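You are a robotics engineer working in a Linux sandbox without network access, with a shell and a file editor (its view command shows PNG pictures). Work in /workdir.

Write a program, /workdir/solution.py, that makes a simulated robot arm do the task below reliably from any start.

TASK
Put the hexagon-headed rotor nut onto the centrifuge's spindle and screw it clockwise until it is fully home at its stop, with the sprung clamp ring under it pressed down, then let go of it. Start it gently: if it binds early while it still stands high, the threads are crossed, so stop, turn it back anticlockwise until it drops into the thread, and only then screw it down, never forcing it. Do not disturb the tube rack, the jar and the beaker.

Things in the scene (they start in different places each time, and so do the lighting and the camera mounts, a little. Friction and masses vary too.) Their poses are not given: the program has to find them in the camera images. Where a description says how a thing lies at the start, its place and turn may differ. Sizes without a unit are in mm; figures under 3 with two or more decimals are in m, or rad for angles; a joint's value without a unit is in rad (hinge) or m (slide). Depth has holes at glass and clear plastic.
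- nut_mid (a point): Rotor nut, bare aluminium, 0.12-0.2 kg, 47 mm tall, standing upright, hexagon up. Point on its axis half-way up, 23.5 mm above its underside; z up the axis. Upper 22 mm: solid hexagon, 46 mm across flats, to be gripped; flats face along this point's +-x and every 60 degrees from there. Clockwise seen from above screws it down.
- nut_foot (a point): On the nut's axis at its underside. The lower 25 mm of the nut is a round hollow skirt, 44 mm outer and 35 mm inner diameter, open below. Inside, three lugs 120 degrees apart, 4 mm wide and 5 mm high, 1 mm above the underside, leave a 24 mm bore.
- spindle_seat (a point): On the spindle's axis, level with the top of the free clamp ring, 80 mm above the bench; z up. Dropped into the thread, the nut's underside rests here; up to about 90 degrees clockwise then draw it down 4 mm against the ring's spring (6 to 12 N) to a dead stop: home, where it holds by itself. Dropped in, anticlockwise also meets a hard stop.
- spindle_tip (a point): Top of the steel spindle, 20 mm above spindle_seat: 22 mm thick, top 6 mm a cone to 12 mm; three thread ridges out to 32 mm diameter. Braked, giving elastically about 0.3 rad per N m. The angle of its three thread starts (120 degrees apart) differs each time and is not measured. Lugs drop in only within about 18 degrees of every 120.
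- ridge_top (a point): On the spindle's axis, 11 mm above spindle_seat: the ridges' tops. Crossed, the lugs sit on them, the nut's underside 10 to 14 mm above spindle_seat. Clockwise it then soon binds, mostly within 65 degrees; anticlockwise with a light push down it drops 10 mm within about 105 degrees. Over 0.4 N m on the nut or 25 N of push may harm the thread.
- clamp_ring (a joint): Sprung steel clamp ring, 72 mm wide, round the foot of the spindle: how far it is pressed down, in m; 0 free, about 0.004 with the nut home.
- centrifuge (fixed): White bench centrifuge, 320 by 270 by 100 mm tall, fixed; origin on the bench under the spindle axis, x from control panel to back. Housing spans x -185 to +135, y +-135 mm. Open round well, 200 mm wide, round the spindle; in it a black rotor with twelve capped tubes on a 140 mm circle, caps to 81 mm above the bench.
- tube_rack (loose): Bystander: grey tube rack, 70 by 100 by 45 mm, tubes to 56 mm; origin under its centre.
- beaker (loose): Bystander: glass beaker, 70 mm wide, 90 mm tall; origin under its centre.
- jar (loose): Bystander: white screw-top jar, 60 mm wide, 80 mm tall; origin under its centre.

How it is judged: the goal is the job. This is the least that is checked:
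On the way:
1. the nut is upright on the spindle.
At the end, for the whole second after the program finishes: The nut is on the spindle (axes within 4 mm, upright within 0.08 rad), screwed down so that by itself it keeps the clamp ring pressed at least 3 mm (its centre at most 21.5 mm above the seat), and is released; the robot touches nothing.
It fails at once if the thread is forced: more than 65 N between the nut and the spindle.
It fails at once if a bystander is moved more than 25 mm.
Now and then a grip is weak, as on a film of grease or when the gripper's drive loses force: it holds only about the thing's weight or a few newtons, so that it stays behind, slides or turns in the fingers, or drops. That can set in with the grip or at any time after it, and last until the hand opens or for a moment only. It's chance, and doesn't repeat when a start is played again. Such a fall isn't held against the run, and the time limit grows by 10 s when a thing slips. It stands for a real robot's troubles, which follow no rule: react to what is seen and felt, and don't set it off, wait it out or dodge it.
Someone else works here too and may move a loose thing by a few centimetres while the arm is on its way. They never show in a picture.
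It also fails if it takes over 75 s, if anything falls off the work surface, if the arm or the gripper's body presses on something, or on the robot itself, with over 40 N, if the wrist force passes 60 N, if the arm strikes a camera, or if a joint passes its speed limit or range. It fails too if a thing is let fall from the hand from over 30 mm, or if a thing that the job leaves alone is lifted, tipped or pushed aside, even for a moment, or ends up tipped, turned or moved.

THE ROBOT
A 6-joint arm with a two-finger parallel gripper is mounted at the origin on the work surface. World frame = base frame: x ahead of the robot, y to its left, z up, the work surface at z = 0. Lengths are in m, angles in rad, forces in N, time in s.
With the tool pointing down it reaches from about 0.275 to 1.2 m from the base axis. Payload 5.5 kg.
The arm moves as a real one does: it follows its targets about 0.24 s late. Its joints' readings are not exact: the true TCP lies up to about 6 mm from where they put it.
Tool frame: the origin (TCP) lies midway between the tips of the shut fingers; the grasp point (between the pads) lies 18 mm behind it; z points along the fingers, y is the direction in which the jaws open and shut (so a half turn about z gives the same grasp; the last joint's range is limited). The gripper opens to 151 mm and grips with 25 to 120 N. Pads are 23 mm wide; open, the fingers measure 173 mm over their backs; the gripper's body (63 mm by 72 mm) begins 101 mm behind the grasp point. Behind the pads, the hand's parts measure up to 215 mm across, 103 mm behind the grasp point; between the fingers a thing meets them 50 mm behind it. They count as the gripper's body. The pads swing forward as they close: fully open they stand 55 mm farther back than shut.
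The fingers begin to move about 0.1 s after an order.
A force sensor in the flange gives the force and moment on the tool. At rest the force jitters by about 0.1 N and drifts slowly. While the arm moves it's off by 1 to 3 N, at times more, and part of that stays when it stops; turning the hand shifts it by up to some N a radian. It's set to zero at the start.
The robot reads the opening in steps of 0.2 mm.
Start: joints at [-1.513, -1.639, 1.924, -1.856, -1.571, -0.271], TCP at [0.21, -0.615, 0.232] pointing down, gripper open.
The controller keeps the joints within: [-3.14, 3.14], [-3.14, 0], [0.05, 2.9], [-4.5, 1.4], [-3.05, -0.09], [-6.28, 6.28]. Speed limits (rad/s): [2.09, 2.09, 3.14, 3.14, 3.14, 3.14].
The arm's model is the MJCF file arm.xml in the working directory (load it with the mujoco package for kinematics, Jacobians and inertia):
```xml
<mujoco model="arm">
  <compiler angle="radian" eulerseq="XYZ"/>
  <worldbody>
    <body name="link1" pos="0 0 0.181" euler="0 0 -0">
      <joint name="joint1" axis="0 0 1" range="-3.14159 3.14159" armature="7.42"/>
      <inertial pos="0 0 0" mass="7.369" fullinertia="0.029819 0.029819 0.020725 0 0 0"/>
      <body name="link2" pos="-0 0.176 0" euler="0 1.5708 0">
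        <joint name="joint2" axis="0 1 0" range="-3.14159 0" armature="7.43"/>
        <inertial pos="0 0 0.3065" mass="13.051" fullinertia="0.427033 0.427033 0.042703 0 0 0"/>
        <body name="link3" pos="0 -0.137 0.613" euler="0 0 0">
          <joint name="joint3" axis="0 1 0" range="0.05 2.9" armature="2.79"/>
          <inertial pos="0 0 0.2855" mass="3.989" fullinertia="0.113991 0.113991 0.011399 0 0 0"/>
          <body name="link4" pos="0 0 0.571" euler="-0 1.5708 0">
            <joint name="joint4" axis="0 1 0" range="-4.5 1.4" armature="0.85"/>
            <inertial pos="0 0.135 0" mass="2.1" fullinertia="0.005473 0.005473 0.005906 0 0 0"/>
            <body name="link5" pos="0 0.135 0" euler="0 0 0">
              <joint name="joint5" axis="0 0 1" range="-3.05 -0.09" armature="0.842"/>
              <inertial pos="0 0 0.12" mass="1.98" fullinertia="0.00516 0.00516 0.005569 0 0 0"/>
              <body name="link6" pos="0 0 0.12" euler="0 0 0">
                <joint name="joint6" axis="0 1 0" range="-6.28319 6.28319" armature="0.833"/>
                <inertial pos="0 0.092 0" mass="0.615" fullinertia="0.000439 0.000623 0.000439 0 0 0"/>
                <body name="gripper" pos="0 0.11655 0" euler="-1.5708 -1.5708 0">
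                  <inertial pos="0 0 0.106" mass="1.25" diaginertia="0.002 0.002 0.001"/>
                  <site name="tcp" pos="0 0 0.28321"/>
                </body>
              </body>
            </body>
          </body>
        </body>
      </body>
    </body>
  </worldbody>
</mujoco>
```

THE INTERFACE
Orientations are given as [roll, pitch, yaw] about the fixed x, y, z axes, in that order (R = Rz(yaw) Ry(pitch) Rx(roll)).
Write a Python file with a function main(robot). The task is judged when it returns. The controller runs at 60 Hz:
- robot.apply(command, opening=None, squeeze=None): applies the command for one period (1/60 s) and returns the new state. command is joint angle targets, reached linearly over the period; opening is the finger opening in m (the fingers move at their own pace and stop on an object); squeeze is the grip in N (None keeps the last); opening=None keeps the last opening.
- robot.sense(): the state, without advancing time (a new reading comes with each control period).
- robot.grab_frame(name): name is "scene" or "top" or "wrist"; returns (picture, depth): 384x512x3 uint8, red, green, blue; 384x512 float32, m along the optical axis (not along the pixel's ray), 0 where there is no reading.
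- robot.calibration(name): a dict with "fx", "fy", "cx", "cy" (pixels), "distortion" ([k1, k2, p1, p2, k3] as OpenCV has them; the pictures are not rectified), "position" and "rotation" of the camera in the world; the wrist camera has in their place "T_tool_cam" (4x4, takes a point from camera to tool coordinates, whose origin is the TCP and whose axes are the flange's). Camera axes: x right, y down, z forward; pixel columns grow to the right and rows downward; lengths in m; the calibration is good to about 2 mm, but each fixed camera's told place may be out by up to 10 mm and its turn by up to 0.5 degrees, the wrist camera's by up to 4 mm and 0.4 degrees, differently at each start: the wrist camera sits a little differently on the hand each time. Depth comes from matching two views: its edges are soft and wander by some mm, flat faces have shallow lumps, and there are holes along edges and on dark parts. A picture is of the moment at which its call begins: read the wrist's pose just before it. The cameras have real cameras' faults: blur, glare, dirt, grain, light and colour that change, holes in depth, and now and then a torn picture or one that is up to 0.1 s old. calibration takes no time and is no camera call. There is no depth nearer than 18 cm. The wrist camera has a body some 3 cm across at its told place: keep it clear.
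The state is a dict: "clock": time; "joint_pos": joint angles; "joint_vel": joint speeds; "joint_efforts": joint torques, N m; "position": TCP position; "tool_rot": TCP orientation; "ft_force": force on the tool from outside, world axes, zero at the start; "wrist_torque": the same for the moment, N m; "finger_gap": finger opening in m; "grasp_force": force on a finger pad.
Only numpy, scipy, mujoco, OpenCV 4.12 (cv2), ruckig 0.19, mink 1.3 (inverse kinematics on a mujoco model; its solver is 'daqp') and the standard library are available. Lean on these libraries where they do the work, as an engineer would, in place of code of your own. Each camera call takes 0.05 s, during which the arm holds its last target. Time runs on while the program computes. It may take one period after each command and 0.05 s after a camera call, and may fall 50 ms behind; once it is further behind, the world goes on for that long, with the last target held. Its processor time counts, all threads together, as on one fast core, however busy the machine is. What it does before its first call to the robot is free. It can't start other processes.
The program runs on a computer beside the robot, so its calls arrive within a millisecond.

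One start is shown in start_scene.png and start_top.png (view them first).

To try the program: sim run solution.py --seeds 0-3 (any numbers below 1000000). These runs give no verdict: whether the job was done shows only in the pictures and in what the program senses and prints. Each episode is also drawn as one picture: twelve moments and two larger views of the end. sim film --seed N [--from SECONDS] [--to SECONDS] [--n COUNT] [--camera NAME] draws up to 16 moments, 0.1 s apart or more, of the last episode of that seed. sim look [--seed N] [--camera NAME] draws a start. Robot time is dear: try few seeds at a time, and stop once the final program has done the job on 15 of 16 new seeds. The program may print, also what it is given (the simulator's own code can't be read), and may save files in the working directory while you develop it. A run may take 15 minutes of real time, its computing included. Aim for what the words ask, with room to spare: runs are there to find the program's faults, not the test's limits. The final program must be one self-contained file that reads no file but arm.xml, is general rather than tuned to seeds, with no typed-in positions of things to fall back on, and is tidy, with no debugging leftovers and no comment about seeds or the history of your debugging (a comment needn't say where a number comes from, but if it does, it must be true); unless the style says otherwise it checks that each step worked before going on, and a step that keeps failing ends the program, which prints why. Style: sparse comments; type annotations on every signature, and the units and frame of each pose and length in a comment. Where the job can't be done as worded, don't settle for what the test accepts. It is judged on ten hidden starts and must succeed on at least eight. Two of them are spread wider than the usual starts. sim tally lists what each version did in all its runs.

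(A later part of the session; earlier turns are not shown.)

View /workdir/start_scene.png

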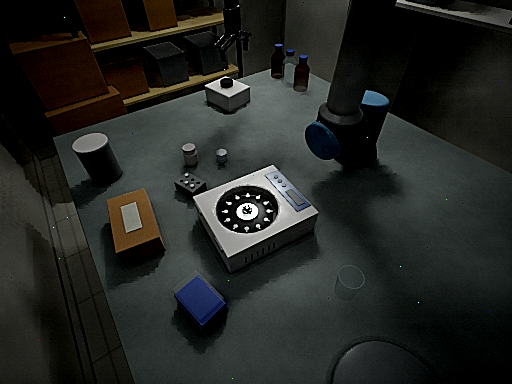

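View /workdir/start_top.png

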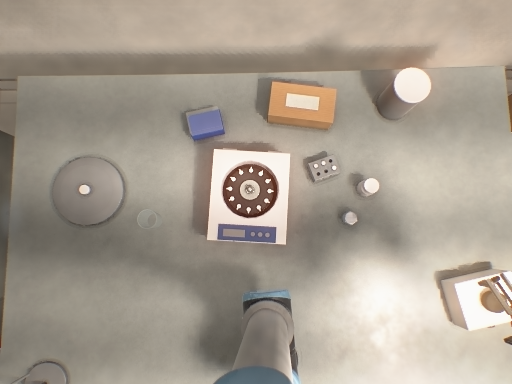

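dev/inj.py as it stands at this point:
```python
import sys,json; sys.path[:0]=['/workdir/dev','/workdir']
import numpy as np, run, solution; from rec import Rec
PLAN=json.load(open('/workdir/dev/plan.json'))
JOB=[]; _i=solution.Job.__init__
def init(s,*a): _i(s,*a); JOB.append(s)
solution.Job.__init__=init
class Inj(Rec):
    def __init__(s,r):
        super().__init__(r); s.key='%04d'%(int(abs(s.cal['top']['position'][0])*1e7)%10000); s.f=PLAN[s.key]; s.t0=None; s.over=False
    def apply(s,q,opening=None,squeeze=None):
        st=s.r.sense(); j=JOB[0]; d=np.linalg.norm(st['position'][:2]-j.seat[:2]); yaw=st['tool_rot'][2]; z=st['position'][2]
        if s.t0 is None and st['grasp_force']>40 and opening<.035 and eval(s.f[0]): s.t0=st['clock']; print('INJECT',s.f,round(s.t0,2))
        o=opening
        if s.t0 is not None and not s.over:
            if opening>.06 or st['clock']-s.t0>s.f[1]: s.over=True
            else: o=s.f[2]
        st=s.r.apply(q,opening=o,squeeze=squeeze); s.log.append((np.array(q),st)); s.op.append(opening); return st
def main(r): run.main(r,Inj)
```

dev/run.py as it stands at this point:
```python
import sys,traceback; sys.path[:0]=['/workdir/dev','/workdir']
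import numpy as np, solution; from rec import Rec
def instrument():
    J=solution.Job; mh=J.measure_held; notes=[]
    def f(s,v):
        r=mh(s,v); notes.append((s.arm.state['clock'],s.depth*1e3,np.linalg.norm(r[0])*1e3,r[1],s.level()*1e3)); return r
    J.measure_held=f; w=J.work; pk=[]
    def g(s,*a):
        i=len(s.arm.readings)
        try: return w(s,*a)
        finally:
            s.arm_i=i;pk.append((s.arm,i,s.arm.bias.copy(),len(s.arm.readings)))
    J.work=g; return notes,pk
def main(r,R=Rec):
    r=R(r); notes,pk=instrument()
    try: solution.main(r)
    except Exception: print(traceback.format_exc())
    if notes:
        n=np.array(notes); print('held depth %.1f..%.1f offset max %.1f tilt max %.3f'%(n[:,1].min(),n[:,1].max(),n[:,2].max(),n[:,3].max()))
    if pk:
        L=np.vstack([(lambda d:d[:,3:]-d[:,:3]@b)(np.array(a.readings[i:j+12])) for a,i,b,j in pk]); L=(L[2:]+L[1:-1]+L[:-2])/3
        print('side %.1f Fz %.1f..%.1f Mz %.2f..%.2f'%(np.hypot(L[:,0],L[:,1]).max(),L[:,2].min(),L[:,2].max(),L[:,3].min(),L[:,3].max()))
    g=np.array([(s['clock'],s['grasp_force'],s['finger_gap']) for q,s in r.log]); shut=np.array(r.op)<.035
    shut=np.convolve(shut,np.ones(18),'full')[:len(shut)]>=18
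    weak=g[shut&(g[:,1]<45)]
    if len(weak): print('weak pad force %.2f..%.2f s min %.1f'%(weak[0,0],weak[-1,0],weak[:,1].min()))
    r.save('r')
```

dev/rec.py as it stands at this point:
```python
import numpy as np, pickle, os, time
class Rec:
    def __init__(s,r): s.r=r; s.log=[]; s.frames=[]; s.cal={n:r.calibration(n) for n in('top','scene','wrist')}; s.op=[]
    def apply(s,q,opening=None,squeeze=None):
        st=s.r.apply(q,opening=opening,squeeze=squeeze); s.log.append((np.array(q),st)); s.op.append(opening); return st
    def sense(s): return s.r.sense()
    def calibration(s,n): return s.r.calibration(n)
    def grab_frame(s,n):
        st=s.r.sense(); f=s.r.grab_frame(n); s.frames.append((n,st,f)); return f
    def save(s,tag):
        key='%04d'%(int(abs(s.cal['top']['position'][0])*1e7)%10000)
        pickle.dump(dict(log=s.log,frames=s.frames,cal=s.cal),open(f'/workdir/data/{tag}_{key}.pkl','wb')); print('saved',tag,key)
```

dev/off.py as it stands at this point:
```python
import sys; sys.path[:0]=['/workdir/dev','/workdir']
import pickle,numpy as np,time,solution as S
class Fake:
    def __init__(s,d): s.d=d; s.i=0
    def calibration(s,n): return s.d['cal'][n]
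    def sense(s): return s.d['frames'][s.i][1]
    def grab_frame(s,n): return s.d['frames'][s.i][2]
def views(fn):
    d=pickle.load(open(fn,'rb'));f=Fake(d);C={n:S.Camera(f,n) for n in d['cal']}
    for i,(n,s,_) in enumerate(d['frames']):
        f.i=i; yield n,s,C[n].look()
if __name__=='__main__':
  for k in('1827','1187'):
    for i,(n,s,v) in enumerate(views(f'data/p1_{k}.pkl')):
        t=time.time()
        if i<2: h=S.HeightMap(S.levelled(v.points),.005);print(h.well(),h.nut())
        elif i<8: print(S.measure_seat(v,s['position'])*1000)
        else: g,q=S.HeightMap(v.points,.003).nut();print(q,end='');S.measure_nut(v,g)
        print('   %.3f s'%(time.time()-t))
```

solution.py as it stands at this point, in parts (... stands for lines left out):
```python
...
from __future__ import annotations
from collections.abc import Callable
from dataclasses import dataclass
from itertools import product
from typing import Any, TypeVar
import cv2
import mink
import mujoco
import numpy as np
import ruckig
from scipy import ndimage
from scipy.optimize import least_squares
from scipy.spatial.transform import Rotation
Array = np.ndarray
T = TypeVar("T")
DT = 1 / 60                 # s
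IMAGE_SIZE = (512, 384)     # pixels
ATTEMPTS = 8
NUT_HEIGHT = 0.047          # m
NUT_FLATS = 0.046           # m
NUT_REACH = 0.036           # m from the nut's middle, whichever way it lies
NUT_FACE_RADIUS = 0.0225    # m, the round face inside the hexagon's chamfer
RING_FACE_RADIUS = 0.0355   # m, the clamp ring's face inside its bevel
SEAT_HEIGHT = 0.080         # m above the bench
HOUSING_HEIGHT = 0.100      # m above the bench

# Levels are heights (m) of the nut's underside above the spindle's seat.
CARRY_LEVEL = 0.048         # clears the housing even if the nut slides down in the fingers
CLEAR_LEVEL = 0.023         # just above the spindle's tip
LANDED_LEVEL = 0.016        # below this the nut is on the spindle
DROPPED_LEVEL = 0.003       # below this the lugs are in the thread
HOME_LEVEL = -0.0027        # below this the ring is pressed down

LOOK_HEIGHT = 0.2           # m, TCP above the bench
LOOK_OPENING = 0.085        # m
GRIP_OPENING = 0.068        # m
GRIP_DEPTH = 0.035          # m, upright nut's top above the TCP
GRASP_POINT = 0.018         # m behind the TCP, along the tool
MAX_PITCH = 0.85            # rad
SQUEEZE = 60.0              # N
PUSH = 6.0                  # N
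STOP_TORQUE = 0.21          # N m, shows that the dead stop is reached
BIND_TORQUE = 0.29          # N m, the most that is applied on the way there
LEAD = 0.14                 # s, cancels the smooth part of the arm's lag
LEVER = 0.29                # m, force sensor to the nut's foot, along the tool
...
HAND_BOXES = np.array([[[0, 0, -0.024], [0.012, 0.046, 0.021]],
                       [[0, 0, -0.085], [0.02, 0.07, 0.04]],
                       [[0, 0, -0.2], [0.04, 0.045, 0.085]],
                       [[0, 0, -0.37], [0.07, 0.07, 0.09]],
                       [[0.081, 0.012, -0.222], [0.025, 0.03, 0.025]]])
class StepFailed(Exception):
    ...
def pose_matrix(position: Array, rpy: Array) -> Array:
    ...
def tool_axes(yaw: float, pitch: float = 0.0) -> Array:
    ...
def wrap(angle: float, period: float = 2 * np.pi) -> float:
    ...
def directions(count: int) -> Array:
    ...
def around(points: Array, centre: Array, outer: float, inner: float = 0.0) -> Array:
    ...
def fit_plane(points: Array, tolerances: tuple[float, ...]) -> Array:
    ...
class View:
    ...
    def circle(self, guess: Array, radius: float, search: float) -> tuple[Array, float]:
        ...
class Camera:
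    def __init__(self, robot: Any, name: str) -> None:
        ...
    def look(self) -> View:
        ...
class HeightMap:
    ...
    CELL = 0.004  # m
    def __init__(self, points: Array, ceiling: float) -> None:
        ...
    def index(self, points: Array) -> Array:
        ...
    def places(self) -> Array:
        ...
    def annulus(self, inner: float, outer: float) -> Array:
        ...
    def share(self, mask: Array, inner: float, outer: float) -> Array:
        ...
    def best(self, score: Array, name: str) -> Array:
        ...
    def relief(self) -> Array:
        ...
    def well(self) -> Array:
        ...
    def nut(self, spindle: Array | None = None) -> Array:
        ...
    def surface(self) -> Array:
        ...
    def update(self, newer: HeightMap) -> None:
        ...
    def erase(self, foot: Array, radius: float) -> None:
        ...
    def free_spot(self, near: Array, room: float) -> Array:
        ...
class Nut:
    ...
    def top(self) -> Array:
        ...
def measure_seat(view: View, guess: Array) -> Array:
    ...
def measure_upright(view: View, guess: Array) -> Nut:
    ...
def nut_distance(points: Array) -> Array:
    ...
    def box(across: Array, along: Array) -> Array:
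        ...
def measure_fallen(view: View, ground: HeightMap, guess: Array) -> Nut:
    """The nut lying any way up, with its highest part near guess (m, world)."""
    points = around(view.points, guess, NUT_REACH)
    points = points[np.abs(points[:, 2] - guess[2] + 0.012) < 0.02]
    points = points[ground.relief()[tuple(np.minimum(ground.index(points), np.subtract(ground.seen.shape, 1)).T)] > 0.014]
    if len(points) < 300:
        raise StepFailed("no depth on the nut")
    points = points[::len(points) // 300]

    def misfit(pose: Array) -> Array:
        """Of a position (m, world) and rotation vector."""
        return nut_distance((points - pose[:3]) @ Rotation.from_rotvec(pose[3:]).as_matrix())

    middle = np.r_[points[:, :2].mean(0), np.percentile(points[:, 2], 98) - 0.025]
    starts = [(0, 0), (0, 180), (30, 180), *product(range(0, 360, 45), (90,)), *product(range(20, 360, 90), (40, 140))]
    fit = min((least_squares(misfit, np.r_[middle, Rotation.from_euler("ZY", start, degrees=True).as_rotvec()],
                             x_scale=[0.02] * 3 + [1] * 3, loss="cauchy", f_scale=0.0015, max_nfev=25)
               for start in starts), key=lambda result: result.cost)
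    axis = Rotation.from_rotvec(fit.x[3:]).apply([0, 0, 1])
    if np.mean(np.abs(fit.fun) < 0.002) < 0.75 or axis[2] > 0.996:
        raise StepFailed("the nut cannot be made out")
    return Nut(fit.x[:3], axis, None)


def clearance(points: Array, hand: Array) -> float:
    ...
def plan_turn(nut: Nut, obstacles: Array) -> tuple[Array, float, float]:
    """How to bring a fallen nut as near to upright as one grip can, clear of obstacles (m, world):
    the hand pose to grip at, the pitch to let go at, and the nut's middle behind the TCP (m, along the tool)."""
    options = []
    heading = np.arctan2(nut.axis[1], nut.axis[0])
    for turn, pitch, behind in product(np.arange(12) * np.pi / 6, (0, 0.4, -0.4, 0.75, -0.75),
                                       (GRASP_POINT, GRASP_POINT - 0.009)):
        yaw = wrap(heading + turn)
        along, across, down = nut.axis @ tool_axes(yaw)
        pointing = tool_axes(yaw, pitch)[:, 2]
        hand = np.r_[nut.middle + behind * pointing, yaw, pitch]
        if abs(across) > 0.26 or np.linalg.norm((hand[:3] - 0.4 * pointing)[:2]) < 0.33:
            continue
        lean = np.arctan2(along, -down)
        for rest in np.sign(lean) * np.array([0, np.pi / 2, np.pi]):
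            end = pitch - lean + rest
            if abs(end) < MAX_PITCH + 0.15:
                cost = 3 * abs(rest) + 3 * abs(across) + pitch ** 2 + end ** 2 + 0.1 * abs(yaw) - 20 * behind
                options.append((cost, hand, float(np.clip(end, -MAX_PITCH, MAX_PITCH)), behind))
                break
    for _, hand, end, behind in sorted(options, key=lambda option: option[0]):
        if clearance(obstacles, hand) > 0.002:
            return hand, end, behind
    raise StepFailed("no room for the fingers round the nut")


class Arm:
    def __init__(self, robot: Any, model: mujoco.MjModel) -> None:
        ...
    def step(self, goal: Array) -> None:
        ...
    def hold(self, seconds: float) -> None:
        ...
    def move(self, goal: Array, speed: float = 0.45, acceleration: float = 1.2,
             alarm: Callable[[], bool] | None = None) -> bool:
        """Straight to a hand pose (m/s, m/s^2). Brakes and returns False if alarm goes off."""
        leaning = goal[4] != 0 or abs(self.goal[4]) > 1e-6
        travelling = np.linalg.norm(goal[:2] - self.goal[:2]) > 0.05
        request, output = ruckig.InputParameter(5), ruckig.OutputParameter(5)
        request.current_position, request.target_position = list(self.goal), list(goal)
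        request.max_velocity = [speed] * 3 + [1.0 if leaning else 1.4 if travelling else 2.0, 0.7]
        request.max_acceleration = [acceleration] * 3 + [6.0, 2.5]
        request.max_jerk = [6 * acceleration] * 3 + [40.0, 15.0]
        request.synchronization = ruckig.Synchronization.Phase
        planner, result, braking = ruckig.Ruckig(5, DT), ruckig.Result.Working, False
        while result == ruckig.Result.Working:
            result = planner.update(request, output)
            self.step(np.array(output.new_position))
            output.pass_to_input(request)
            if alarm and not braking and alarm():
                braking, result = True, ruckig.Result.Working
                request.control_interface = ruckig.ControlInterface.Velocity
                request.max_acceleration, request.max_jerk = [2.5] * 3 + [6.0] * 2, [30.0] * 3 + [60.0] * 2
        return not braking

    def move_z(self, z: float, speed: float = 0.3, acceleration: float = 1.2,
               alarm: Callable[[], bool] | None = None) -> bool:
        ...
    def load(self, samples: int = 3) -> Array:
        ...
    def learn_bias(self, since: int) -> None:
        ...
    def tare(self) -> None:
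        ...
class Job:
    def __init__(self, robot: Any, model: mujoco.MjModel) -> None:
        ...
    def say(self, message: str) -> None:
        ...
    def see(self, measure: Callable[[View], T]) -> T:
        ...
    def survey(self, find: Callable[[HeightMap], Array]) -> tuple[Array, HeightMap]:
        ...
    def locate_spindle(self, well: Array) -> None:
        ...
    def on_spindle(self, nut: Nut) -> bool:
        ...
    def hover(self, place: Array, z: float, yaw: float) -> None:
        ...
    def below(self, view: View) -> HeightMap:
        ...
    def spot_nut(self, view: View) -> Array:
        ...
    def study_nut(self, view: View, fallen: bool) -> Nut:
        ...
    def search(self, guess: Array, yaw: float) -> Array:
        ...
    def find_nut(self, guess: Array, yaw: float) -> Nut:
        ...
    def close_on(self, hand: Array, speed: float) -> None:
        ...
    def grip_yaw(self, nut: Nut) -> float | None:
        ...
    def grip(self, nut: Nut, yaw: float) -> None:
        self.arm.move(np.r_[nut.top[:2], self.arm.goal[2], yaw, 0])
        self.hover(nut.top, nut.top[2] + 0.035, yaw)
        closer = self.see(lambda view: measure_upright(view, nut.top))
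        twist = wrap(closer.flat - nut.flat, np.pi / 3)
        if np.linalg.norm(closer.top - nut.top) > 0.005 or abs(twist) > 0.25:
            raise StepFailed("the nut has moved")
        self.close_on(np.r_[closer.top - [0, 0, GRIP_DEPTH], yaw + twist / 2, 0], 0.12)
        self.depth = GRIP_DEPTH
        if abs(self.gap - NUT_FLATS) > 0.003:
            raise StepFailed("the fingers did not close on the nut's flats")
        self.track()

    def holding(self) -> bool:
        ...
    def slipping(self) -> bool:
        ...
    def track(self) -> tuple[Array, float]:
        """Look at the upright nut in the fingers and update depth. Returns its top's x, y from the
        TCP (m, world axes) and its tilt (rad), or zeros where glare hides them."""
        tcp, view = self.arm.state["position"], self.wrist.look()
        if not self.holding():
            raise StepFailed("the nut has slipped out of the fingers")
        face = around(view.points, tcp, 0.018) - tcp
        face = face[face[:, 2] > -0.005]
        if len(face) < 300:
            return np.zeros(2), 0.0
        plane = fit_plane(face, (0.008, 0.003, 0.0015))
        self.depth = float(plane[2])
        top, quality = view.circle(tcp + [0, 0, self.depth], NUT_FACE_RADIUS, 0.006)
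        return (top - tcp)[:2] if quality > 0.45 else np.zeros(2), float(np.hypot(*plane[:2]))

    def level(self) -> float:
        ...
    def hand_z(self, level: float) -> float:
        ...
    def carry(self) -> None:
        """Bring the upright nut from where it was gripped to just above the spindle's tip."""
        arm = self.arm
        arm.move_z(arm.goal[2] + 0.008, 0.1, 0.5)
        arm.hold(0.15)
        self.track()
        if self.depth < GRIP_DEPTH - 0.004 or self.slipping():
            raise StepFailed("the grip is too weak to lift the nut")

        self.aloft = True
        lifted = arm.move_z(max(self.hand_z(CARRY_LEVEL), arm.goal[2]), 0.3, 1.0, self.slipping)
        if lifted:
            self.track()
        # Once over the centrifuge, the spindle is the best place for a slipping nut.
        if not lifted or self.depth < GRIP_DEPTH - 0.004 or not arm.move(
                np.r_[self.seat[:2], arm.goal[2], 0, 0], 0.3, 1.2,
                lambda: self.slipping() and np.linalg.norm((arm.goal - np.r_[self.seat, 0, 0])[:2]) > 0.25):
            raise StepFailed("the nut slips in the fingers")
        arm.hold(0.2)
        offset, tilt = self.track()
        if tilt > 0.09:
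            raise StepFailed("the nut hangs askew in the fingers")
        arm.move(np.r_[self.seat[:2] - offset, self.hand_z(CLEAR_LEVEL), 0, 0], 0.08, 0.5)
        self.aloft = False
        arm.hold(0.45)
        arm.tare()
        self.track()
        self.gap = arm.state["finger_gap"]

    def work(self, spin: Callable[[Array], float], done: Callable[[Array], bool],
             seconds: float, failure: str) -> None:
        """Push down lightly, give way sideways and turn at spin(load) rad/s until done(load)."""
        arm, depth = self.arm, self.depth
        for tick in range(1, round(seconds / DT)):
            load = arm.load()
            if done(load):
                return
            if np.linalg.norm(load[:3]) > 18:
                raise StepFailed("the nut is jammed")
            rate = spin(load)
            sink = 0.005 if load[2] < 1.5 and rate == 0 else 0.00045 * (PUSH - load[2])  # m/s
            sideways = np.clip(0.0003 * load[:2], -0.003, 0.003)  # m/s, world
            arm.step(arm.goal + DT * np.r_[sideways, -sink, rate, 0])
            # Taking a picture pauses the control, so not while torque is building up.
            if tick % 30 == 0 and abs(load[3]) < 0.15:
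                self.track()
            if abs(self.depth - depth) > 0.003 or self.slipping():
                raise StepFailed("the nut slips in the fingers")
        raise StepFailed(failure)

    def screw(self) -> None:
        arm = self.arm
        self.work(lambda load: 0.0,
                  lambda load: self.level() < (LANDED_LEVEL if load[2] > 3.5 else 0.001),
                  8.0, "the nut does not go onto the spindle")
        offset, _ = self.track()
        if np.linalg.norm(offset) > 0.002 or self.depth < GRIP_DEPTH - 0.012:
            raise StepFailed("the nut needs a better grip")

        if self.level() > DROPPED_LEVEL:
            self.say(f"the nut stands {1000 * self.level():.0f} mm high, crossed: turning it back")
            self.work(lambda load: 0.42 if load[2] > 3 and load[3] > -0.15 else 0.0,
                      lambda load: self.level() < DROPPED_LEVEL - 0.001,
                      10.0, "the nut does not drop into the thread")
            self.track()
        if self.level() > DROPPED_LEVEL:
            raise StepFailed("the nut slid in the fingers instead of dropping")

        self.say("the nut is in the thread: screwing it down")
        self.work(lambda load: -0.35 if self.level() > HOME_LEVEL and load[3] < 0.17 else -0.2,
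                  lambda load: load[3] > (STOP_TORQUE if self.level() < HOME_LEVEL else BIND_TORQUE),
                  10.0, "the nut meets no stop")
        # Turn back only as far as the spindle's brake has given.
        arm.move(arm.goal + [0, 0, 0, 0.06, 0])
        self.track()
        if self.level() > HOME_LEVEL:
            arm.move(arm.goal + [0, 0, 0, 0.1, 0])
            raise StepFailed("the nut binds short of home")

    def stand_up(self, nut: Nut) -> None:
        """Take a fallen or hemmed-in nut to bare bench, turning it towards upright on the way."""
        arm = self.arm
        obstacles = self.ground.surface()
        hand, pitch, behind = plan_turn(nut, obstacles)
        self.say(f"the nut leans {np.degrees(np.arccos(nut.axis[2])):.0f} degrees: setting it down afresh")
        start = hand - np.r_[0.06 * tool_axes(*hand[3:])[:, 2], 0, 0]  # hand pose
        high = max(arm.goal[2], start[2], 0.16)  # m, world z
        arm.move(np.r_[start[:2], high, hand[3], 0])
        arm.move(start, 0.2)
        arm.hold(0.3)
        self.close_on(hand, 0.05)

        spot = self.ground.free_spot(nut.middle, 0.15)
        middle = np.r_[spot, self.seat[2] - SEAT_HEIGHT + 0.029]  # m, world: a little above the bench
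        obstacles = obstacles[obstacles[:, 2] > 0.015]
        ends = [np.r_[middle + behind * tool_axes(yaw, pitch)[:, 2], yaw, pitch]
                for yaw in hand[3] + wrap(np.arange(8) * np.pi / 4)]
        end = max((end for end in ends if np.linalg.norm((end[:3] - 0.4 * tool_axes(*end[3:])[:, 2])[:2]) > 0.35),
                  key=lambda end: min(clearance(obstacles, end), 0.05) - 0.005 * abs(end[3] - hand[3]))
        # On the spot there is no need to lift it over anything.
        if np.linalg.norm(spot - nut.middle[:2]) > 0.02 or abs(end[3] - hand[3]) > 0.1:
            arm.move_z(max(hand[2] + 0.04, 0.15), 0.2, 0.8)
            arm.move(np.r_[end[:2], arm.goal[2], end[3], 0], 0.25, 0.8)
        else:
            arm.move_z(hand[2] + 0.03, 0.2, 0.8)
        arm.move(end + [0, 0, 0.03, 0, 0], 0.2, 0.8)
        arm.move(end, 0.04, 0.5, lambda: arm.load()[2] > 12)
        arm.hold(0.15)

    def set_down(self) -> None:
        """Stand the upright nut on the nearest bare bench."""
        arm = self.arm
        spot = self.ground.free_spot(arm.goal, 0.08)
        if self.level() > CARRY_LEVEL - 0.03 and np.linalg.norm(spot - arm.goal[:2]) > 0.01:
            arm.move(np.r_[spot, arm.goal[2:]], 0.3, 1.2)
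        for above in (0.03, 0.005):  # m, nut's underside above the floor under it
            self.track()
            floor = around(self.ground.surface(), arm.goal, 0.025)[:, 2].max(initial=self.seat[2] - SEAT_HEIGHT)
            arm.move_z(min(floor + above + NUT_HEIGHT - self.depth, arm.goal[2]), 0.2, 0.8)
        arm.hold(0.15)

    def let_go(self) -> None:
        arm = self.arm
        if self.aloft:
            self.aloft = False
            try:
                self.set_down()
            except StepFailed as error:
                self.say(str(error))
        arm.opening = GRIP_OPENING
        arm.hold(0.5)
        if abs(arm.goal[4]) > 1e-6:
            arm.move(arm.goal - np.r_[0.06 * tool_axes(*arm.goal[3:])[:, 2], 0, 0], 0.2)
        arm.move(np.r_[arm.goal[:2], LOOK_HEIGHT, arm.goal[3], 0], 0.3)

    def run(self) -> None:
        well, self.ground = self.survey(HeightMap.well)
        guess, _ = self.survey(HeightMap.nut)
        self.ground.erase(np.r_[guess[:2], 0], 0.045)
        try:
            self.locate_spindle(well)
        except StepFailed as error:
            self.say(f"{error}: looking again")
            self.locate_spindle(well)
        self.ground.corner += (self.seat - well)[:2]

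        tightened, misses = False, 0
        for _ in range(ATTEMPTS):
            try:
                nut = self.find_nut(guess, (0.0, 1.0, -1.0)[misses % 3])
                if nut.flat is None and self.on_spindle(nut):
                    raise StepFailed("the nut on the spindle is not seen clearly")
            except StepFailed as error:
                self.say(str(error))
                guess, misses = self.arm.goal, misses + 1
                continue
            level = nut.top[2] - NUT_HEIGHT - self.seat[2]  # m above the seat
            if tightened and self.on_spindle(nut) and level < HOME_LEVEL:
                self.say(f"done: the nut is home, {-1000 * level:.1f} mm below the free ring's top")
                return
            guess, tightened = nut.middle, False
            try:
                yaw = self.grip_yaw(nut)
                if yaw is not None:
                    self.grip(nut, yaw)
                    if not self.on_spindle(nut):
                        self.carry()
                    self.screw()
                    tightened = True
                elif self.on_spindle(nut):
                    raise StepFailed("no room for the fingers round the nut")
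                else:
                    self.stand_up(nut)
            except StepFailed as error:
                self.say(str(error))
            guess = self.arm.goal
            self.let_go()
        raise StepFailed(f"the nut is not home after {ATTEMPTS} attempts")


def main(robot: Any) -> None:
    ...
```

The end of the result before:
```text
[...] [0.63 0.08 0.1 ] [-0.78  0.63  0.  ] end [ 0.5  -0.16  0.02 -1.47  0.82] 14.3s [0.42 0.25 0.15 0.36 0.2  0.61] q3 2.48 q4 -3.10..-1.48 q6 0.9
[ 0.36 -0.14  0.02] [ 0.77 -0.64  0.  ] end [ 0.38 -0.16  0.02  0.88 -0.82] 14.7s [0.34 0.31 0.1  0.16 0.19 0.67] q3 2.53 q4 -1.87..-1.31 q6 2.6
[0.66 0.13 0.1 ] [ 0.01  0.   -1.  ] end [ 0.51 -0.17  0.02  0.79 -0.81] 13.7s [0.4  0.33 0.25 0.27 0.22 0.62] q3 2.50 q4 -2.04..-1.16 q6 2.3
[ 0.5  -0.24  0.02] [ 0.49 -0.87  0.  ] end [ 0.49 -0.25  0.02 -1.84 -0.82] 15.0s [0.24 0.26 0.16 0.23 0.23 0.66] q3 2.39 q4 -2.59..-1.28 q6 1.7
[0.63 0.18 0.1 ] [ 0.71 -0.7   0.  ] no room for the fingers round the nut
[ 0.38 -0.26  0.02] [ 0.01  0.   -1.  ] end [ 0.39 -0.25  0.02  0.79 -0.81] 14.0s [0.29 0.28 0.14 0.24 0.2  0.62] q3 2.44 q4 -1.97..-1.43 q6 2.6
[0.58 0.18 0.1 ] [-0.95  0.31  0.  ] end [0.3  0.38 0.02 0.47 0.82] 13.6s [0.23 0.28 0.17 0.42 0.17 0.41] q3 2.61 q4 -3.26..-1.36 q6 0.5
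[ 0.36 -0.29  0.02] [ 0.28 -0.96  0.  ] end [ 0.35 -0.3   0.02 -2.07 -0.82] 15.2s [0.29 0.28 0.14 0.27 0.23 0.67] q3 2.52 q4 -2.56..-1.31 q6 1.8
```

```bash
cd /workdir; python - <<'E'
s=open('solution.py').read()
s=s.replace("[1.0 if leaning else 1.4 if travelling else 2.0, 0.7]","[1.0 if leaning else 1.4 if travelling else 2.0, 1.2]")
s=s.replace("[acceleration] * 3 + [6.0, 2.5]","[acceleration] * 3 + [6.0, 3.5]").replace("[40.0, 15.0]","[40.0, 22.0]")
s=s.replace('''        arm.move(start, 0.2)
        arm.hold(0.3)
        self.close_on(hand, 0.05)''','''        arm.move(start, 0.25)
        arm.hold(0.3)
        self.close_on(hand, 0.07)''')
s=s.replace('''        arm.move(end + [0, 0, 0.03, 0, 0], 0.2, 0.8)
        arm.move(end, 0.04, 0.5, lambda: arm.load()[2] > 12)
        arm.hold(0.15)''','''        arm.move(end + [0, 0, 0.015, 0, 0], 0.25, 1.0)
        arm.move(end, 0.05, 0.6)
        arm.hold(0.1)''')
s=s.replace('''            arm.move_z(max(hand[2] + 0.04, 0.15), 0.2, 0.8)
            arm.move(np.r_[end[:2], arm.goal[2], end[3], 0], 0.25, 0.8)''','''            arm.move_z(max(hand[2] + 0.04, 0.15), 0.3, 1.0)
            arm.move(np.r_[end[:2], arm.goal[2], end[3], 0], 0.3, 1.0)''').replace("arm.move_z(hand[2] + 0.03, 0.2, 0.8)","arm.move_z(hand[2] + 0.03, 0.3, 1.0)")
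s=s.replace("- 0.005 * abs(end[3] - hand[3]))","- 0.01 * abs(end[3] - hand[3]))")
open('solution.py','w').write(s)
E
python dev/kin.py | cut -c40- | head -30 | awk 'NR%2==0'; sim run dev/inj.py --seeds 3-5
```

```text
 end [ 0.31 -0.3   0.01 -1.45  0.  ] 9.2s [0.01 0.18 0.14 0.24 0.   0.64] q3 2.54 q4 -2.27..-1.79 q6 1.2
 end [ 0.46 -0.17  0.02  0.52 -0.82] 12.6s [0.57 0.46 0.2  0.28 0.37 0.62] q3 2.67 q4 -2.05..-1.33 q6 2.3
 end [ 0.51 -0.29  0.02  0.37 -0.82] 11.4s [0.46 0.44 0.27 0.41 0.38 0.47] q3 2.56 q4 -2.30..-1.26 q6 2.0
d [ 0.5  -0.25  0.02  0.21 -0.82] 10.3s [0.54 0.42 0.27 0.4  0.39 0.41] q3 2.73 q4 -2.48..-1.57 q6 1.9
 end [ 0.38 -0.19  0.02  0.79 -0.81] 11.4s [0.53 0.49 0.2  0.32 0.3  0.63] q3 2.54 q4 -1.93..-1.40 q6 2.6
d [ 0.48 -0.17  0.02 -2.36  0.82] 13.4s [0.49 0.41 0.14 0.2  0.35 0.66] q3 2.52 q4 -2.00..-1.64 q6 2.4
 no room for the fingers round the nut
 end [ 0.48 -0.2   0.02  0.79 -0.81] 11.4s [0.46 0.45 0.24 0.37 0.34 0.62] q3 2.47 q4 -2.01..-1.35 q6 2.4
 end [ 0.42 -0.23  0.02  0.6   0.82] 12.0s [0.39 0.43 0.15 0.31 0.32 0.66] q3 2.30 q4 -1.99..-1.41 q6 2.7
 end [ 0.5  -0.22  0.02 -1.48 -0.82] 12.1s [0.4  0.45 0.27 0.51 0.39 0.66] q3 2.56 q4 -3.09..-1.25 q6 1.2
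 end [ 0.46 -0.21  0.02  0.79 -0.81] 11.4s [0.47 0.46 0.22 0.35 0.33 0.62] q3 2.48 q4 -2.00..-1.38 q6 2.4
 end [ 0.38 -0.16  0.02  0.88 -0.82] 12.6s [0.53 0.52 0.16 0.2  0.28 0.67] q3 2.53 q4 -1.87..-1.31 q6 2.6
 end [ 0.49 -0.25  0.02 -1.84 -0.82] 12.5s [0.4  0.43 0.23 0.37 0.39 0.66] q3 2.39 q4 -2.59..-1.28 q6 1.7
 end [ 0.39 -0.25  0.02  0.79 -0.81] 11.4s [0.45 0.47 0.2  0.33 0.3  0.62] q3 2.44 q4 -1.97..-1.43 q6 2.6
 end [ 0.35 -0.3   0.02 -2.07 -0.82] 12.7s [0.49 0.47 0.2  0.32 0.4  0.67] q3 2.52 q4 -2.56..-1.31 q6 1.8
seed 3: stopped at 0.00 s: the program stopped with an error, or used up its computing time (0.0 s)
  peaks (forces smoothed over 0.04 s; joint_speed as a share of its limit): {'wrist_N': 0.0, 'joint_speed': 0.0}
  printed:
    Traceback (most recent call last):
      File "/workdir/dev/inj.py", line 18, in main
        def main(r): run.main(r,Inj)
                     ~~~~~~~~^^^^^^^
      File "/workdir/dev/run.py", line 15, in main
        r=R(r); notes,pk=instrument()
                         ~~~~~~~~~~^^
      File "/workdir/dev/run.py", line 4, in instrument
        J=solution.Job; mh=J.measure_held; notes=[]
                           ^^^^^^^^^^^^^^
    AttributeError: type object 'Job' has no attribute 'measure_held'
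seed 4: stopped at 0.00 s: the program stopped with an error, or used up its computing time (0.0 s)
  peaks (forces smoothed over 0.04 s; joint_speed as a share of its limit): {'wrist_N': 0.0, 'joint_speed': 0.0}
  printed:
    Traceback (most recent call last):
      File "/workdir/dev/inj.py", line 18, in main
        def main(r): run.main(r,Inj)
                     ~~~~~~~~^^^^^^^
      File "/workdir/dev/run.py", line 15, in main
        r=R(r); notes,pk=instrument()
                         ~~~~~~~~~~^^
      File "/workdir/dev/run.py", line 4, in instrument
        J=solution.Job; mh=J.measure_held; notes=[]
                           ^^^^^^^^^^^^^^
    AttributeError: type object 'Job' has no attribute 'measure_held'
seed 5: stopped at 0.00 s: the program stopped with an error, or used up its computing time (0.0 s)
  peaks (forces smoothed over 0.04 s; joint_speed as a share of its limit): {'wrist_N': 0.0, 'joint_speed': 0.0}
  printed:
    Traceback (most recent call last):
      File "/workdir/dev/inj.py", line 18, in main
        def main(r): run.main(r,Inj)
                     ~~~~~~~~^^^^^^^
      File "/workdir/dev/run.py", line 15, in main
        r=R(r); notes,pk=instrument()
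                         ~~~~~~~~~~^^
      File "/workdir/dev/run.py", line 4, in instrument
        J=solution.Job; mh=J.measure_held; notes=[]
                           ^^^^^^^^^^^^^^
    AttributeError: type object 'Job' has no attribute 'measure_held'
3 run
```

```bash
cd /workdir; sed -i 's/J.measure_held/J.track/g; s/def f(s,v):/def f(s):/; s/r=mh(s,v)/r=mh(s)/' dev/run.py; python -c "
import sys;sys.path.insert(0,'dev');import run;run.instrument()" && sim run dev/inj.py --seeds 3-5
```

```text
seed 3: stopped at 43.27 s: the program stopped with an error, or used up its computing time (43.27 s, 2.92 s of it while the program computed)
  peaks (forces smoothed over 0.04 s; joint_speed as a share of its limit): {'wrist_N': 9.18, 'joint_speed': 0.64}; upsets: ['nut was moved 25 mm at 0.9 s']
  printed:
    Traceback (most recent call last):
      File "/workdir/dev/inj.py", line 18, in main
        def main(r): run.main(r,Inj)
                     ~~~~~~~~^^^^^^^
      File "/workdir/dev/run.py", line 27, in main
        r.save('r')
        ~~~~~~^^^^^
      File "/workdir/dev/rec.py", line 12, in save
        pickle.dump(dict(log=s.log,frames=s.frames,cal=s.cal),open(f'/workdir/data/{tag}_{key}.pkl','wb')); print('saved',tag,key)
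        ~~~~~~~~~~~^^^^^^^^^^^^^^^^^^^^^^^^^^^^^^^^^^^^^^^^^^^^^^^^^^^^^^^^^^^^^^^^^^^^^^^^^^^^^^^^^^^^^^^
    OSError: [Errno 27] File too large
    INJECT ['z>.12 and d<.33', 0.4, 0.048] 15.88
     17.1 s  the nut has slipped out of the fingers
     18.3 s  the nut has slipped out of the fingers
     22.4 s  no room for the fingers round the nut
     25.5 s  no room for the fingers round the nut
     28.8 s  no room for the fingers round the nut
     32.0 s  no room for the fingers round the nut
     35.2 s  no room for the fingers round the nut
     38.4 s  no room for the fingers round the nut
     41.6 s  no room for the fingers round the nut
     43.3 s  giving up: the nut is not home after 8 attempts
    held depth 34.4..34.5 offset max 0.5 tilt max 0.007
    weak pad force 15.99..18.29 s min 0.0
seed 4: stopped at 62.38 s: the program stopped with an error, or used up its computing time (62.38 s, 0.36 s of it while the program computed)
  peaks (forces smoothed over 0.04 s; joint_speed as a share of its limit): {'wrist_N': 8.43, 'joint_speed': 0.7}
  printed:
    Traceback (most recent call last):
      File "/workdir/dev/inj.py", line 18, in main
        def main(r): run.main(r,Inj)
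                     ~~~~~~~~^^^^^^^
      File "/workdir/dev/run.py", line 27, in main
        r.save('r')
        ~~~~~~^^^^^
      File "/workdir/dev/rec.py", line 12, in save
        pickle.dump(dict(log=s.log,frames=s.frames,cal=s.cal),open(f'/workdir/data/{tag}_{key}.pkl','wb')); print('saved',tag,key)
        ~~~~~~~~~~~^^^^^^^^^^^^^^^^^^^^^^^^^^^^^^^^^^^^^^^^^^^^^^^^^^^^^^^^^^^^^^^^^^^^^^^^^^^^^^^^^^^^^^^
    OSError: [Errno 27] File too large
    INJECT ['z>.12 and d<.17', 0.4, 0.048] 16.73
     17.6 s  the nut has slipped out of the fingers
     18.8 s  the nut has slipped out of the fingers
     22.4 s  no depth on the nut
     24.7 s  the nut leans 86 degrees: setting it down afresh
     49.0 s  the nut stands 10 mm high, crossed: turning it back
     52.4 s  the nut is in the thread: screwing it down
     62.3 s  done: the nut is home, 3.4 mm below the free ring's top
    held depth 33.9..34.0 offset max 0.6 tilt max 0.024
    side 2.6 Fz -1.2..7.3 Mz -0.02..0.24
    weak pad force 16.85..18.75 s min 0.0
seed 5: stopped at 57.57 s: the program stopped with an error, or used up its computing time (57.57 s, 0.3 s of it while the program computed)
  peaks (forces smoothed over 0.04 s; joint_speed as a share of its limit): {'wrist_N': 8.35, 'joint_speed': 0.64}
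  printed:
    Traceback (most recent call last):
      File "/workdir/dev/inj.py", line 18, in main
        def main(r): run.main(r,Inj)
                     ~~~~~~~~^^^^^^^
      File "/workdir/dev/run.py", line 27, in main
        r.save('r')
        ~~~~~~^^^^^
      File "/workdir/dev/rec.py", line 12, in save
        pickle.dump(dict(log=s.log,frames=s.frames,cal=s.cal),open(f'/workdir/data/{tag}_{key}.pkl','wb')); print('saved',tag,key)
        ~~~~~~~~~~~^^^^^^^^^^^^^^^^^^^^^^^^^^^^^^^^^^^^^^^^^^^^^^^^^^^^^^^^^^^^^^^^^^^^^^^^^^^^^^^^^^^^^^^
    OSError: [Errno 27] File too large
    INJECT ['z>.12 and d<.09', 0.4, 0.048] 16.55
     17.3 s  the nut has slipped out of the fingers
     18.5 s  the nut has slipped out of the fingers
     22.1 s  the nut leans 18 degrees: setting it down afresh
     47.6 s  the nut is in the thread: screwing it down
     57.5 s  done: the nut is home, 3.1 mm below the free ring's top
    held depth 34.0..34.2 offset max 0.7 tilt max 0.015
    side 4.6 Fz -0.4..7.7 Mz -0.04..0.25
    weak pad force 16.67..18.48 s min 0.0
seed 3 drawn, picture: /workdir/pics/film_20_3.png
seed 4 drawn, picture: /workdir/pics/film_20_4.png
seed 5 drawn, picture: /workdir/pics/film_20_5.png
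3 run
```

```bash
cd /workdir; sim film --seed 4 --from 23 --to 38 --n 16 --camera scene; ls -la data | head -30; ulimit -f
```

View /workdir/pics/film_20_3.png

```text
picture: /workdir/pics/part_0_4.png
total 524168
drwxr-xr-x 2 agent agent     4096 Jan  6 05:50 .
drwxr-xr-x 5 agent agent     4096 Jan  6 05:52 ..
-rw-r--r-- 1 agent agent 26965846 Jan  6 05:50 a_0591.pkl
-rw-r--r-- 1 agent agent 17778705 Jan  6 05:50 a_1187.pkl
-rw-r--r-- 1 agent agent 17932107 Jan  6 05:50 a_1827.pkl
-rw-r--r-- 1 agent agent 26885078 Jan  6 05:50 a_2129.pkl
-rw-r--r-- 1 agent agent 52199193 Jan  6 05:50 a_6108.pkl
-rw-r--r-- 1 agent agent 41087799 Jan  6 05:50 a_6830.pkl
-rw-r--r-- 1 agent agent 12388828 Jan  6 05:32 p0_0.pkl
-rw-r--r-- 1 agent agent 12388828 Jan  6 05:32 p0_1.pkl
-rw-r--r-- 1 agent agent 19931591 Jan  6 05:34 p1_1187.pkl
-rw-r--r-- 1 agent agent 19925781 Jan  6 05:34 p1_1827.pkl
-rw-r--r-- 1 agent agent 67108864 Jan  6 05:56 r_0591.pkl
-rw-r--r-- 1 agent agent 17778705 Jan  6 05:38 r_1187.pkl
-rw-r--r-- 1 agent agent 17932107 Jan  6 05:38 r_1827.pkl
-rw-r--r-- 1 agent agent 67108864 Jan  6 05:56 r_2129.pkl
-rw-r--r-- 1 agent agent 52199193 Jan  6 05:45 r_6108.pkl
-rw-r--r-- 1 agent agent 67108864 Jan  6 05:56 r_6830.pkl
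unlimited
```

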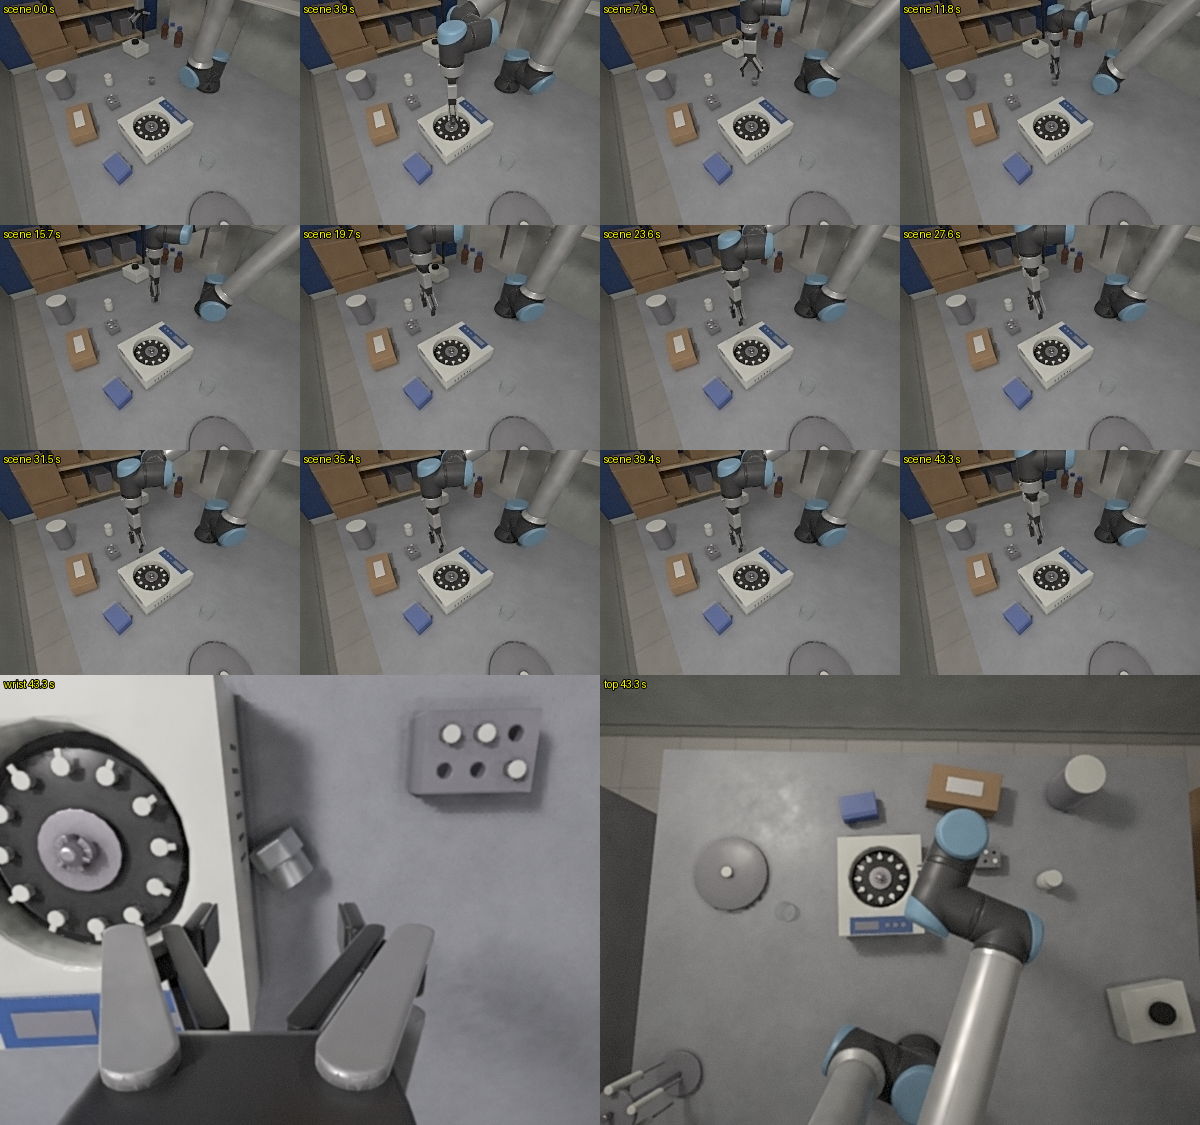

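View /workdir/pics/part_0_4.png

```bash
cd /workdir; python - <<'E'
s=open('solution.py').read()
a=s.index('    for turn, pitch, behind in product(');b=s.index('    for _, hand, end, behind in sorted')
s=s[:a]+'''    for turn, pitch, behind in product(np.arange(24) * np.pi / 12, (0, 0.4, -0.4, 0.75, -0.75),
                                       (GRASP_POINT, GRASP_POINT - 0.009)):
        yaw = wrap(heading + turn)
        along, across, down = nut.axis @ tool_axes(yaw)
        pointing = tool_axes(yaw, pitch)[:, 2]
        hand = np.r_[nut.middle + behind * pointing, yaw, pitch]
        if np.linalg.norm((hand[:3] - 0.4 * pointing)[:2]) < 0.33:  # m, the wrist from the base's axis
            continue
        cost = pitch ** 2 + 0.1 * abs(yaw) - 20 * behind
        if abs(across) > 0.96:
            # Gripped by its ends, the nut can only be moved to where there is more room.
            options.append((cost + 9 - 3 * abs(across), hand, 0.0, behind))
        elif abs(across) < 0.27:
            lean = np.arctan2(along, -down)
            for rest in np.sign(lean) * np.array([0, np.pi / 2, np.pi]):
                end = pitch - lean + rest
                if abs(end) < MAX_PITCH + 0.15:
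                    options.append((cost + 3 * abs(rest) + 3 * abs(across) + end ** 2, hand,
                                    float(np.clip(end, -MAX_PITCH, MAX_PITCH)), behind))
                    break
'''+s[b:]
s=s.replace('''    options = []
    heading''','''    options, obstacles = [], around(obstacles, nut.middle, 0.3)
    heading''')
s=s.replace('''        if self.aloft:
            self.aloft = False
            try:
                self.set_down()
            except StepFailed as error:
                self.say(str(error))
''','''        if self.aloft and self.holding():
            try:
                self.set_down()
            except StepFailed as error:
                self.say(str(error))
        self.aloft = False
''')
open('solution.py','w').write(s)

s=open('dev/rec.py').read()
s=s.replace("s.frames.append((n,st,f)); return f","s.frames.append((n,st,(f[0],f[1].astype(np.float16)))) if st['grasp_force']<1 or len(s.frames)%6==0 else s.frames.append(None); return f")
s=s.replace("frames=s.frames,","frames=[f for f in s.frames if f][:55],")
open('dev/rec.py','w').write(s)
s=open('dev/off.py').read()
s=s.replace("return s.d['frames'][s.i][2]","f=s.d['frames'][s.i][2];return f[0],f[1].astype(np.float32)")
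open('dev/off.py','w').write(s)
E
sed -i 's/(dep-.18)/(dep.astype(float)-.18)/' dev/fr.py; rm data/r_*; python dev/kin.py | grep -c "no room"; sim run dev/inj.py --seeds 3
```

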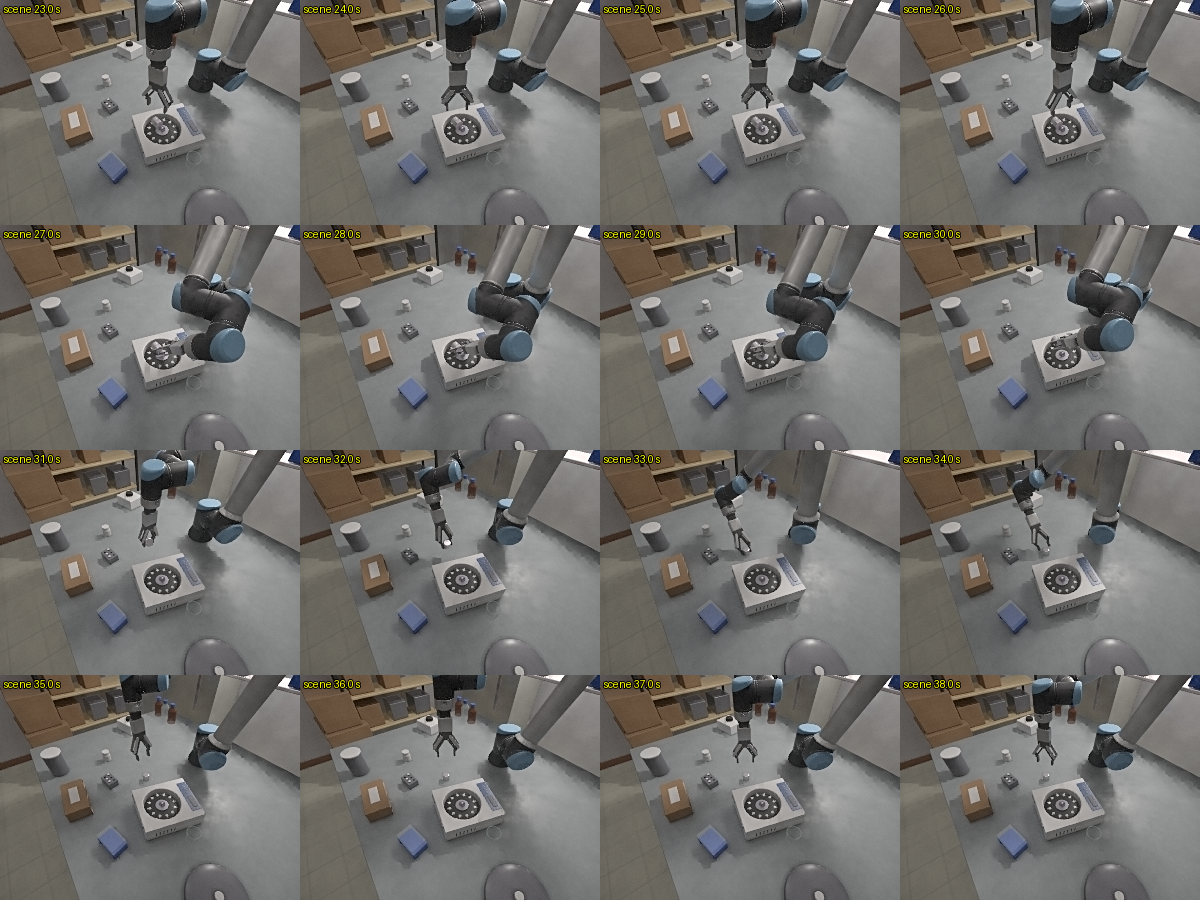

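```text
0
seed 3: ran (59.35 s, 0.27 s of it while the program computed)
  peaks (forces smoothed over 0.04 s; joint_speed as a share of its limit): {'wrist_N': 10.65, 'joint_speed': 0.64}; upsets: ['nut was moved 25 mm at 0.9 s']
  printed:
    INJECT ['z>.12 and d<.33', 0.4, 0.048] 15.89
     17.1 s  the nut has slipped out of the fingers
     18.8 s  the nut is not in view: searching on
     21.1 s  the nut leans 0 degrees: setting it down afresh
     44.0 s  the nut stands 10 mm high, crossed: turning it back
     49.1 s  the nut is in the thread: screwing it down
     57.9 s  done: the nut is home, 3.3 mm below the free ring's top
    held depth 34.3..34.5 offset max 0.6 tilt max 0.012
    side 1.9 Fz -0.7..7.0 Mz -0.03..0.25
    weak pad force 16.01..17.07 s min 0.0
    saved r 6830
seed 3 drawn, picture: /workdir/pics/film_21_3.png
1 run
```

```bash
cd /workdir; python - <<'E'
s=open('solution.py').read()
def rep(a,b):
    global s
    assert s.count(a)==1,a
    s=s.replace(a,b)
rep("HOME_LEVEL = -0.0027 ","HOME_LEVEL = -0.0025 ")
rep('''            raise StepFailed("the fingers did not close on the nut's flats")
        self.track()
''','''            raise StepFailed("the fingers did not close on the nut's flats")
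        if np.linalg.norm(self.track()[0]) > 0.003:
            raise StepFailed("the nut is off centre in the fingers")
''')
rep('''tcp, view = self.arm.state["position"], self.wrist.look()''','''tcp, view = self.arm.robot.sense()["position"], self.wrist.look()''')
a=s.index("        lifted = arm.move_z(");b=s.index("        arm.hold(0.2)\n        offset, tilt")
s=s[:a]+'''        steady = arm.move_z(max(self.hand_z(CARRY_LEVEL), arm.goal[2]), 0.3, 1.0, self.slipping)
        self.track()
        if steady and self.depth > GRIP_DEPTH - 0.004:
            # Once at the centrifuge, the spindle is the best place for a slipping nut.
            steady = arm.move(np.r_[self.seat[:2], arm.goal[2], 0, 0], 0.3, 1.2,
                              lambda: self.slipping() and np.linalg.norm(arm.goal[:2] - self.seat[:2]) > 0.25)
        else:
            steady = False
        if not steady:
            raise StepFailed("the nut slips in the fingers")
'''+s[b:]
rep('''        steady = arm.move_z(max(self.hand_z(CARRY_LEVEL), arm.goal[2]), 0.3, 1.0, self.slipping)
        self.track()
        if steady and self.depth > GRIP_DEPTH - 0.004:
            # Once at the centrifuge, the spindle is the best place for a slipping nut.
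            steady = arm.move(np.r_[self.seat[:2], arm.goal[2], 0, 0], 0.3, 1.2,
                              lambda: self.slipping() and np.linalg.norm(arm.goal[:2] - self.seat[:2]) > 0.25)
        else:
            steady = False
        if not steady:
            raise StepFailed("the nut slips in the fingers")
''','''        lifted = arm.move_z(max(self.hand_z(CARRY_LEVEL), arm.goal[2]), 0.3, 1.0, self.slipping)
        self.track()
        if not lifted or self.depth < GRIP_DEPTH - 0.004:
            raise StepFailed("the nut slips while it is lifted")
        # Once at the centrifuge, the spindle is the best place for a slipping nut.
        if not arm.move(np.r_[self.seat[:2], arm.goal[2], 0, 0], 0.3, 1.2,
                        lambda: self.slipping() and np.linalg.norm(arm.goal[:2] - self.seat[:2]) > 0.25):
            raise StepFailed("the nut slips while it is carried")
''')
rep("if abs(self.depth - depth) > 0.003 or self.slipping():","if abs(self.depth - depth) > 0.003 or (self.slipping() and self.level() < LANDED_LEVEL):")
rep('''    def screw(self) -> None:
        arm = self.arm
        self.work(lambda load: 0.0,
                  lambda load: self.level() < (LANDED_LEVEL if load[2] > 3.5 else 0.001),
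                  8.0, "the nut does not go onto the spindle")
''','''    def rests_below(self, level: float, load: Array) -> bool:
        """Whether the nut bears on something below level (m above the seat)."""
        return self.level() < (level if load[2] > 3.5 else -0.0005)

    def screw(self) -> None:
        arm = self.arm
        self.work(lambda load: 0.0, lambda load: self.rests_below(LANDED_LEVEL, load),
                  8.0, "the nut does not go onto the spindle")
''')
rep('''            self.work(lambda load: 0.42 if load[2] > 3 and load[3] > -0.15 else 0.0,
                      lambda load: self.level() < DROPPED_LEVEL - 0.001,
''','''            self.work(lambda load: 0.42 if load[2] > 3 and load[3] > -0.15 else 0.0,
                      lambda load: self.rests_below(DROPPED_LEVEL, load),
''')
rep("        arm.move(end, 0.05, 0.6)\n","        arm.move(end, 0.05, 0.6, lambda: arm.load()[2] > 15)\n")
rep('''            arm.move(np.r_[spot, arm.goal[2:]], 0.3, 1.2)''','''            arm.move_z(max(self.hand_z(CARRY_LEVEL - 0.015), arm.goal[2]))
            arm.move(np.r_[spot, arm.goal[2:]], 0.3, 1.2)''')
rep("guess, tightened = nut.middle, False","tightened = False")
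rep('''    points = points[ground.relief()[tuple(np.minimum(ground.index(points), np.subtract(ground.seen.shape, 1)).T)] > 0.014]
''','''    cells = np.clip(ground.index(points), 0, np.subtract(ground.seen.shape, 1))
    points = points[ground.relief()[tuple(cells.T)] > 0.014]
''')
open('solution.py','w').write(s)
E
sim run dev/run.py --seeds 10-13
```

```text
seed 10: ran (33.52 s, 0.12 s of it while the program computed)
  peaks (forces smoothed over 0.04 s; joint_speed as a share of its limit): {'wrist_N': 8.3, 'joint_speed': 0.64}
  printed:
     20.4 s  the nut stands 10 mm high, crossed: turning it back
     22.9 s  the nut is in the thread: screwing it down
     32.2 s  done: the nut is home, 3.5 mm below the free ring's top
    held depth 34.5..34.6 offset max 0.8 tilt max 0.011
    side 3.7 Fz -0.6..7.0 Mz -0.03..0.22
    saved r 3696
seed 11: ran (34.66 s, 0.19 s of it while the program computed)
  peaks (forces smoothed over 0.04 s; joint_speed as a share of its limit): {'wrist_N': 8.03, 'joint_speed': 0.64}
  printed:
     20.9 s  the nut stands 10 mm high, crossed: turning it back
     23.4 s  the nut is in the thread: screwing it down
     33.2 s  done: the nut is home, 3.3 mm below the free ring's top
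    held depth 34.1..34.2 offset max 0.7 tilt max 0.021
    side 2.4 Fz -0.3..7.9 Mz -0.01..0.24
    saved r 0399
seed 12: ran (34.13 s, 0.05 s of it while the program computed)
  peaks (forces smoothed over 0.04 s; joint_speed as a share of its limit): {'wrist_N': 9.31, 'joint_speed': 0.64}
  printed:
     22.9 s  the nut is in the thread: screwing it down
     32.7 s  done: the nut is home, 3.3 mm below the free ring's top
    held depth 34.5..34.6 offset max 0.9 tilt max 0.014
    side 4.8 Fz -0.7..7.2 Mz -0.02..0.24
    saved r 7400
seed 13: ran (35.18 s, 0.12 s of it while the program computed)
  peaks (forces smoothed over 0.04 s; joint_speed as a share of its limit): {'wrist_N': 7.92, 'joint_speed': 0.64}; upsets: ['nut was moved 32 mm at 8.1 s']
  printed:
     24.5 s  the nut is in the thread: screwing it down
     33.8 s  done: the nut is home, 3.2 mm below the free ring's top
    held depth 34.4..34.6 offset max 1.1 tilt max 0.018
    side 3.5 Fz -0.5..7.6 Mz -0.02..0.26
    saved r 4888
seed 10 drawn, picture: /workdir/pics/film_25_10.png
seed 11 drawn, picture: /workdir/pics/film_25_11.png
seed 12 drawn, picture: /workdir/pics/film_25_12.png
seed 13 drawn, picture: /workdir/pics/film_25_13.png
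4 run
```

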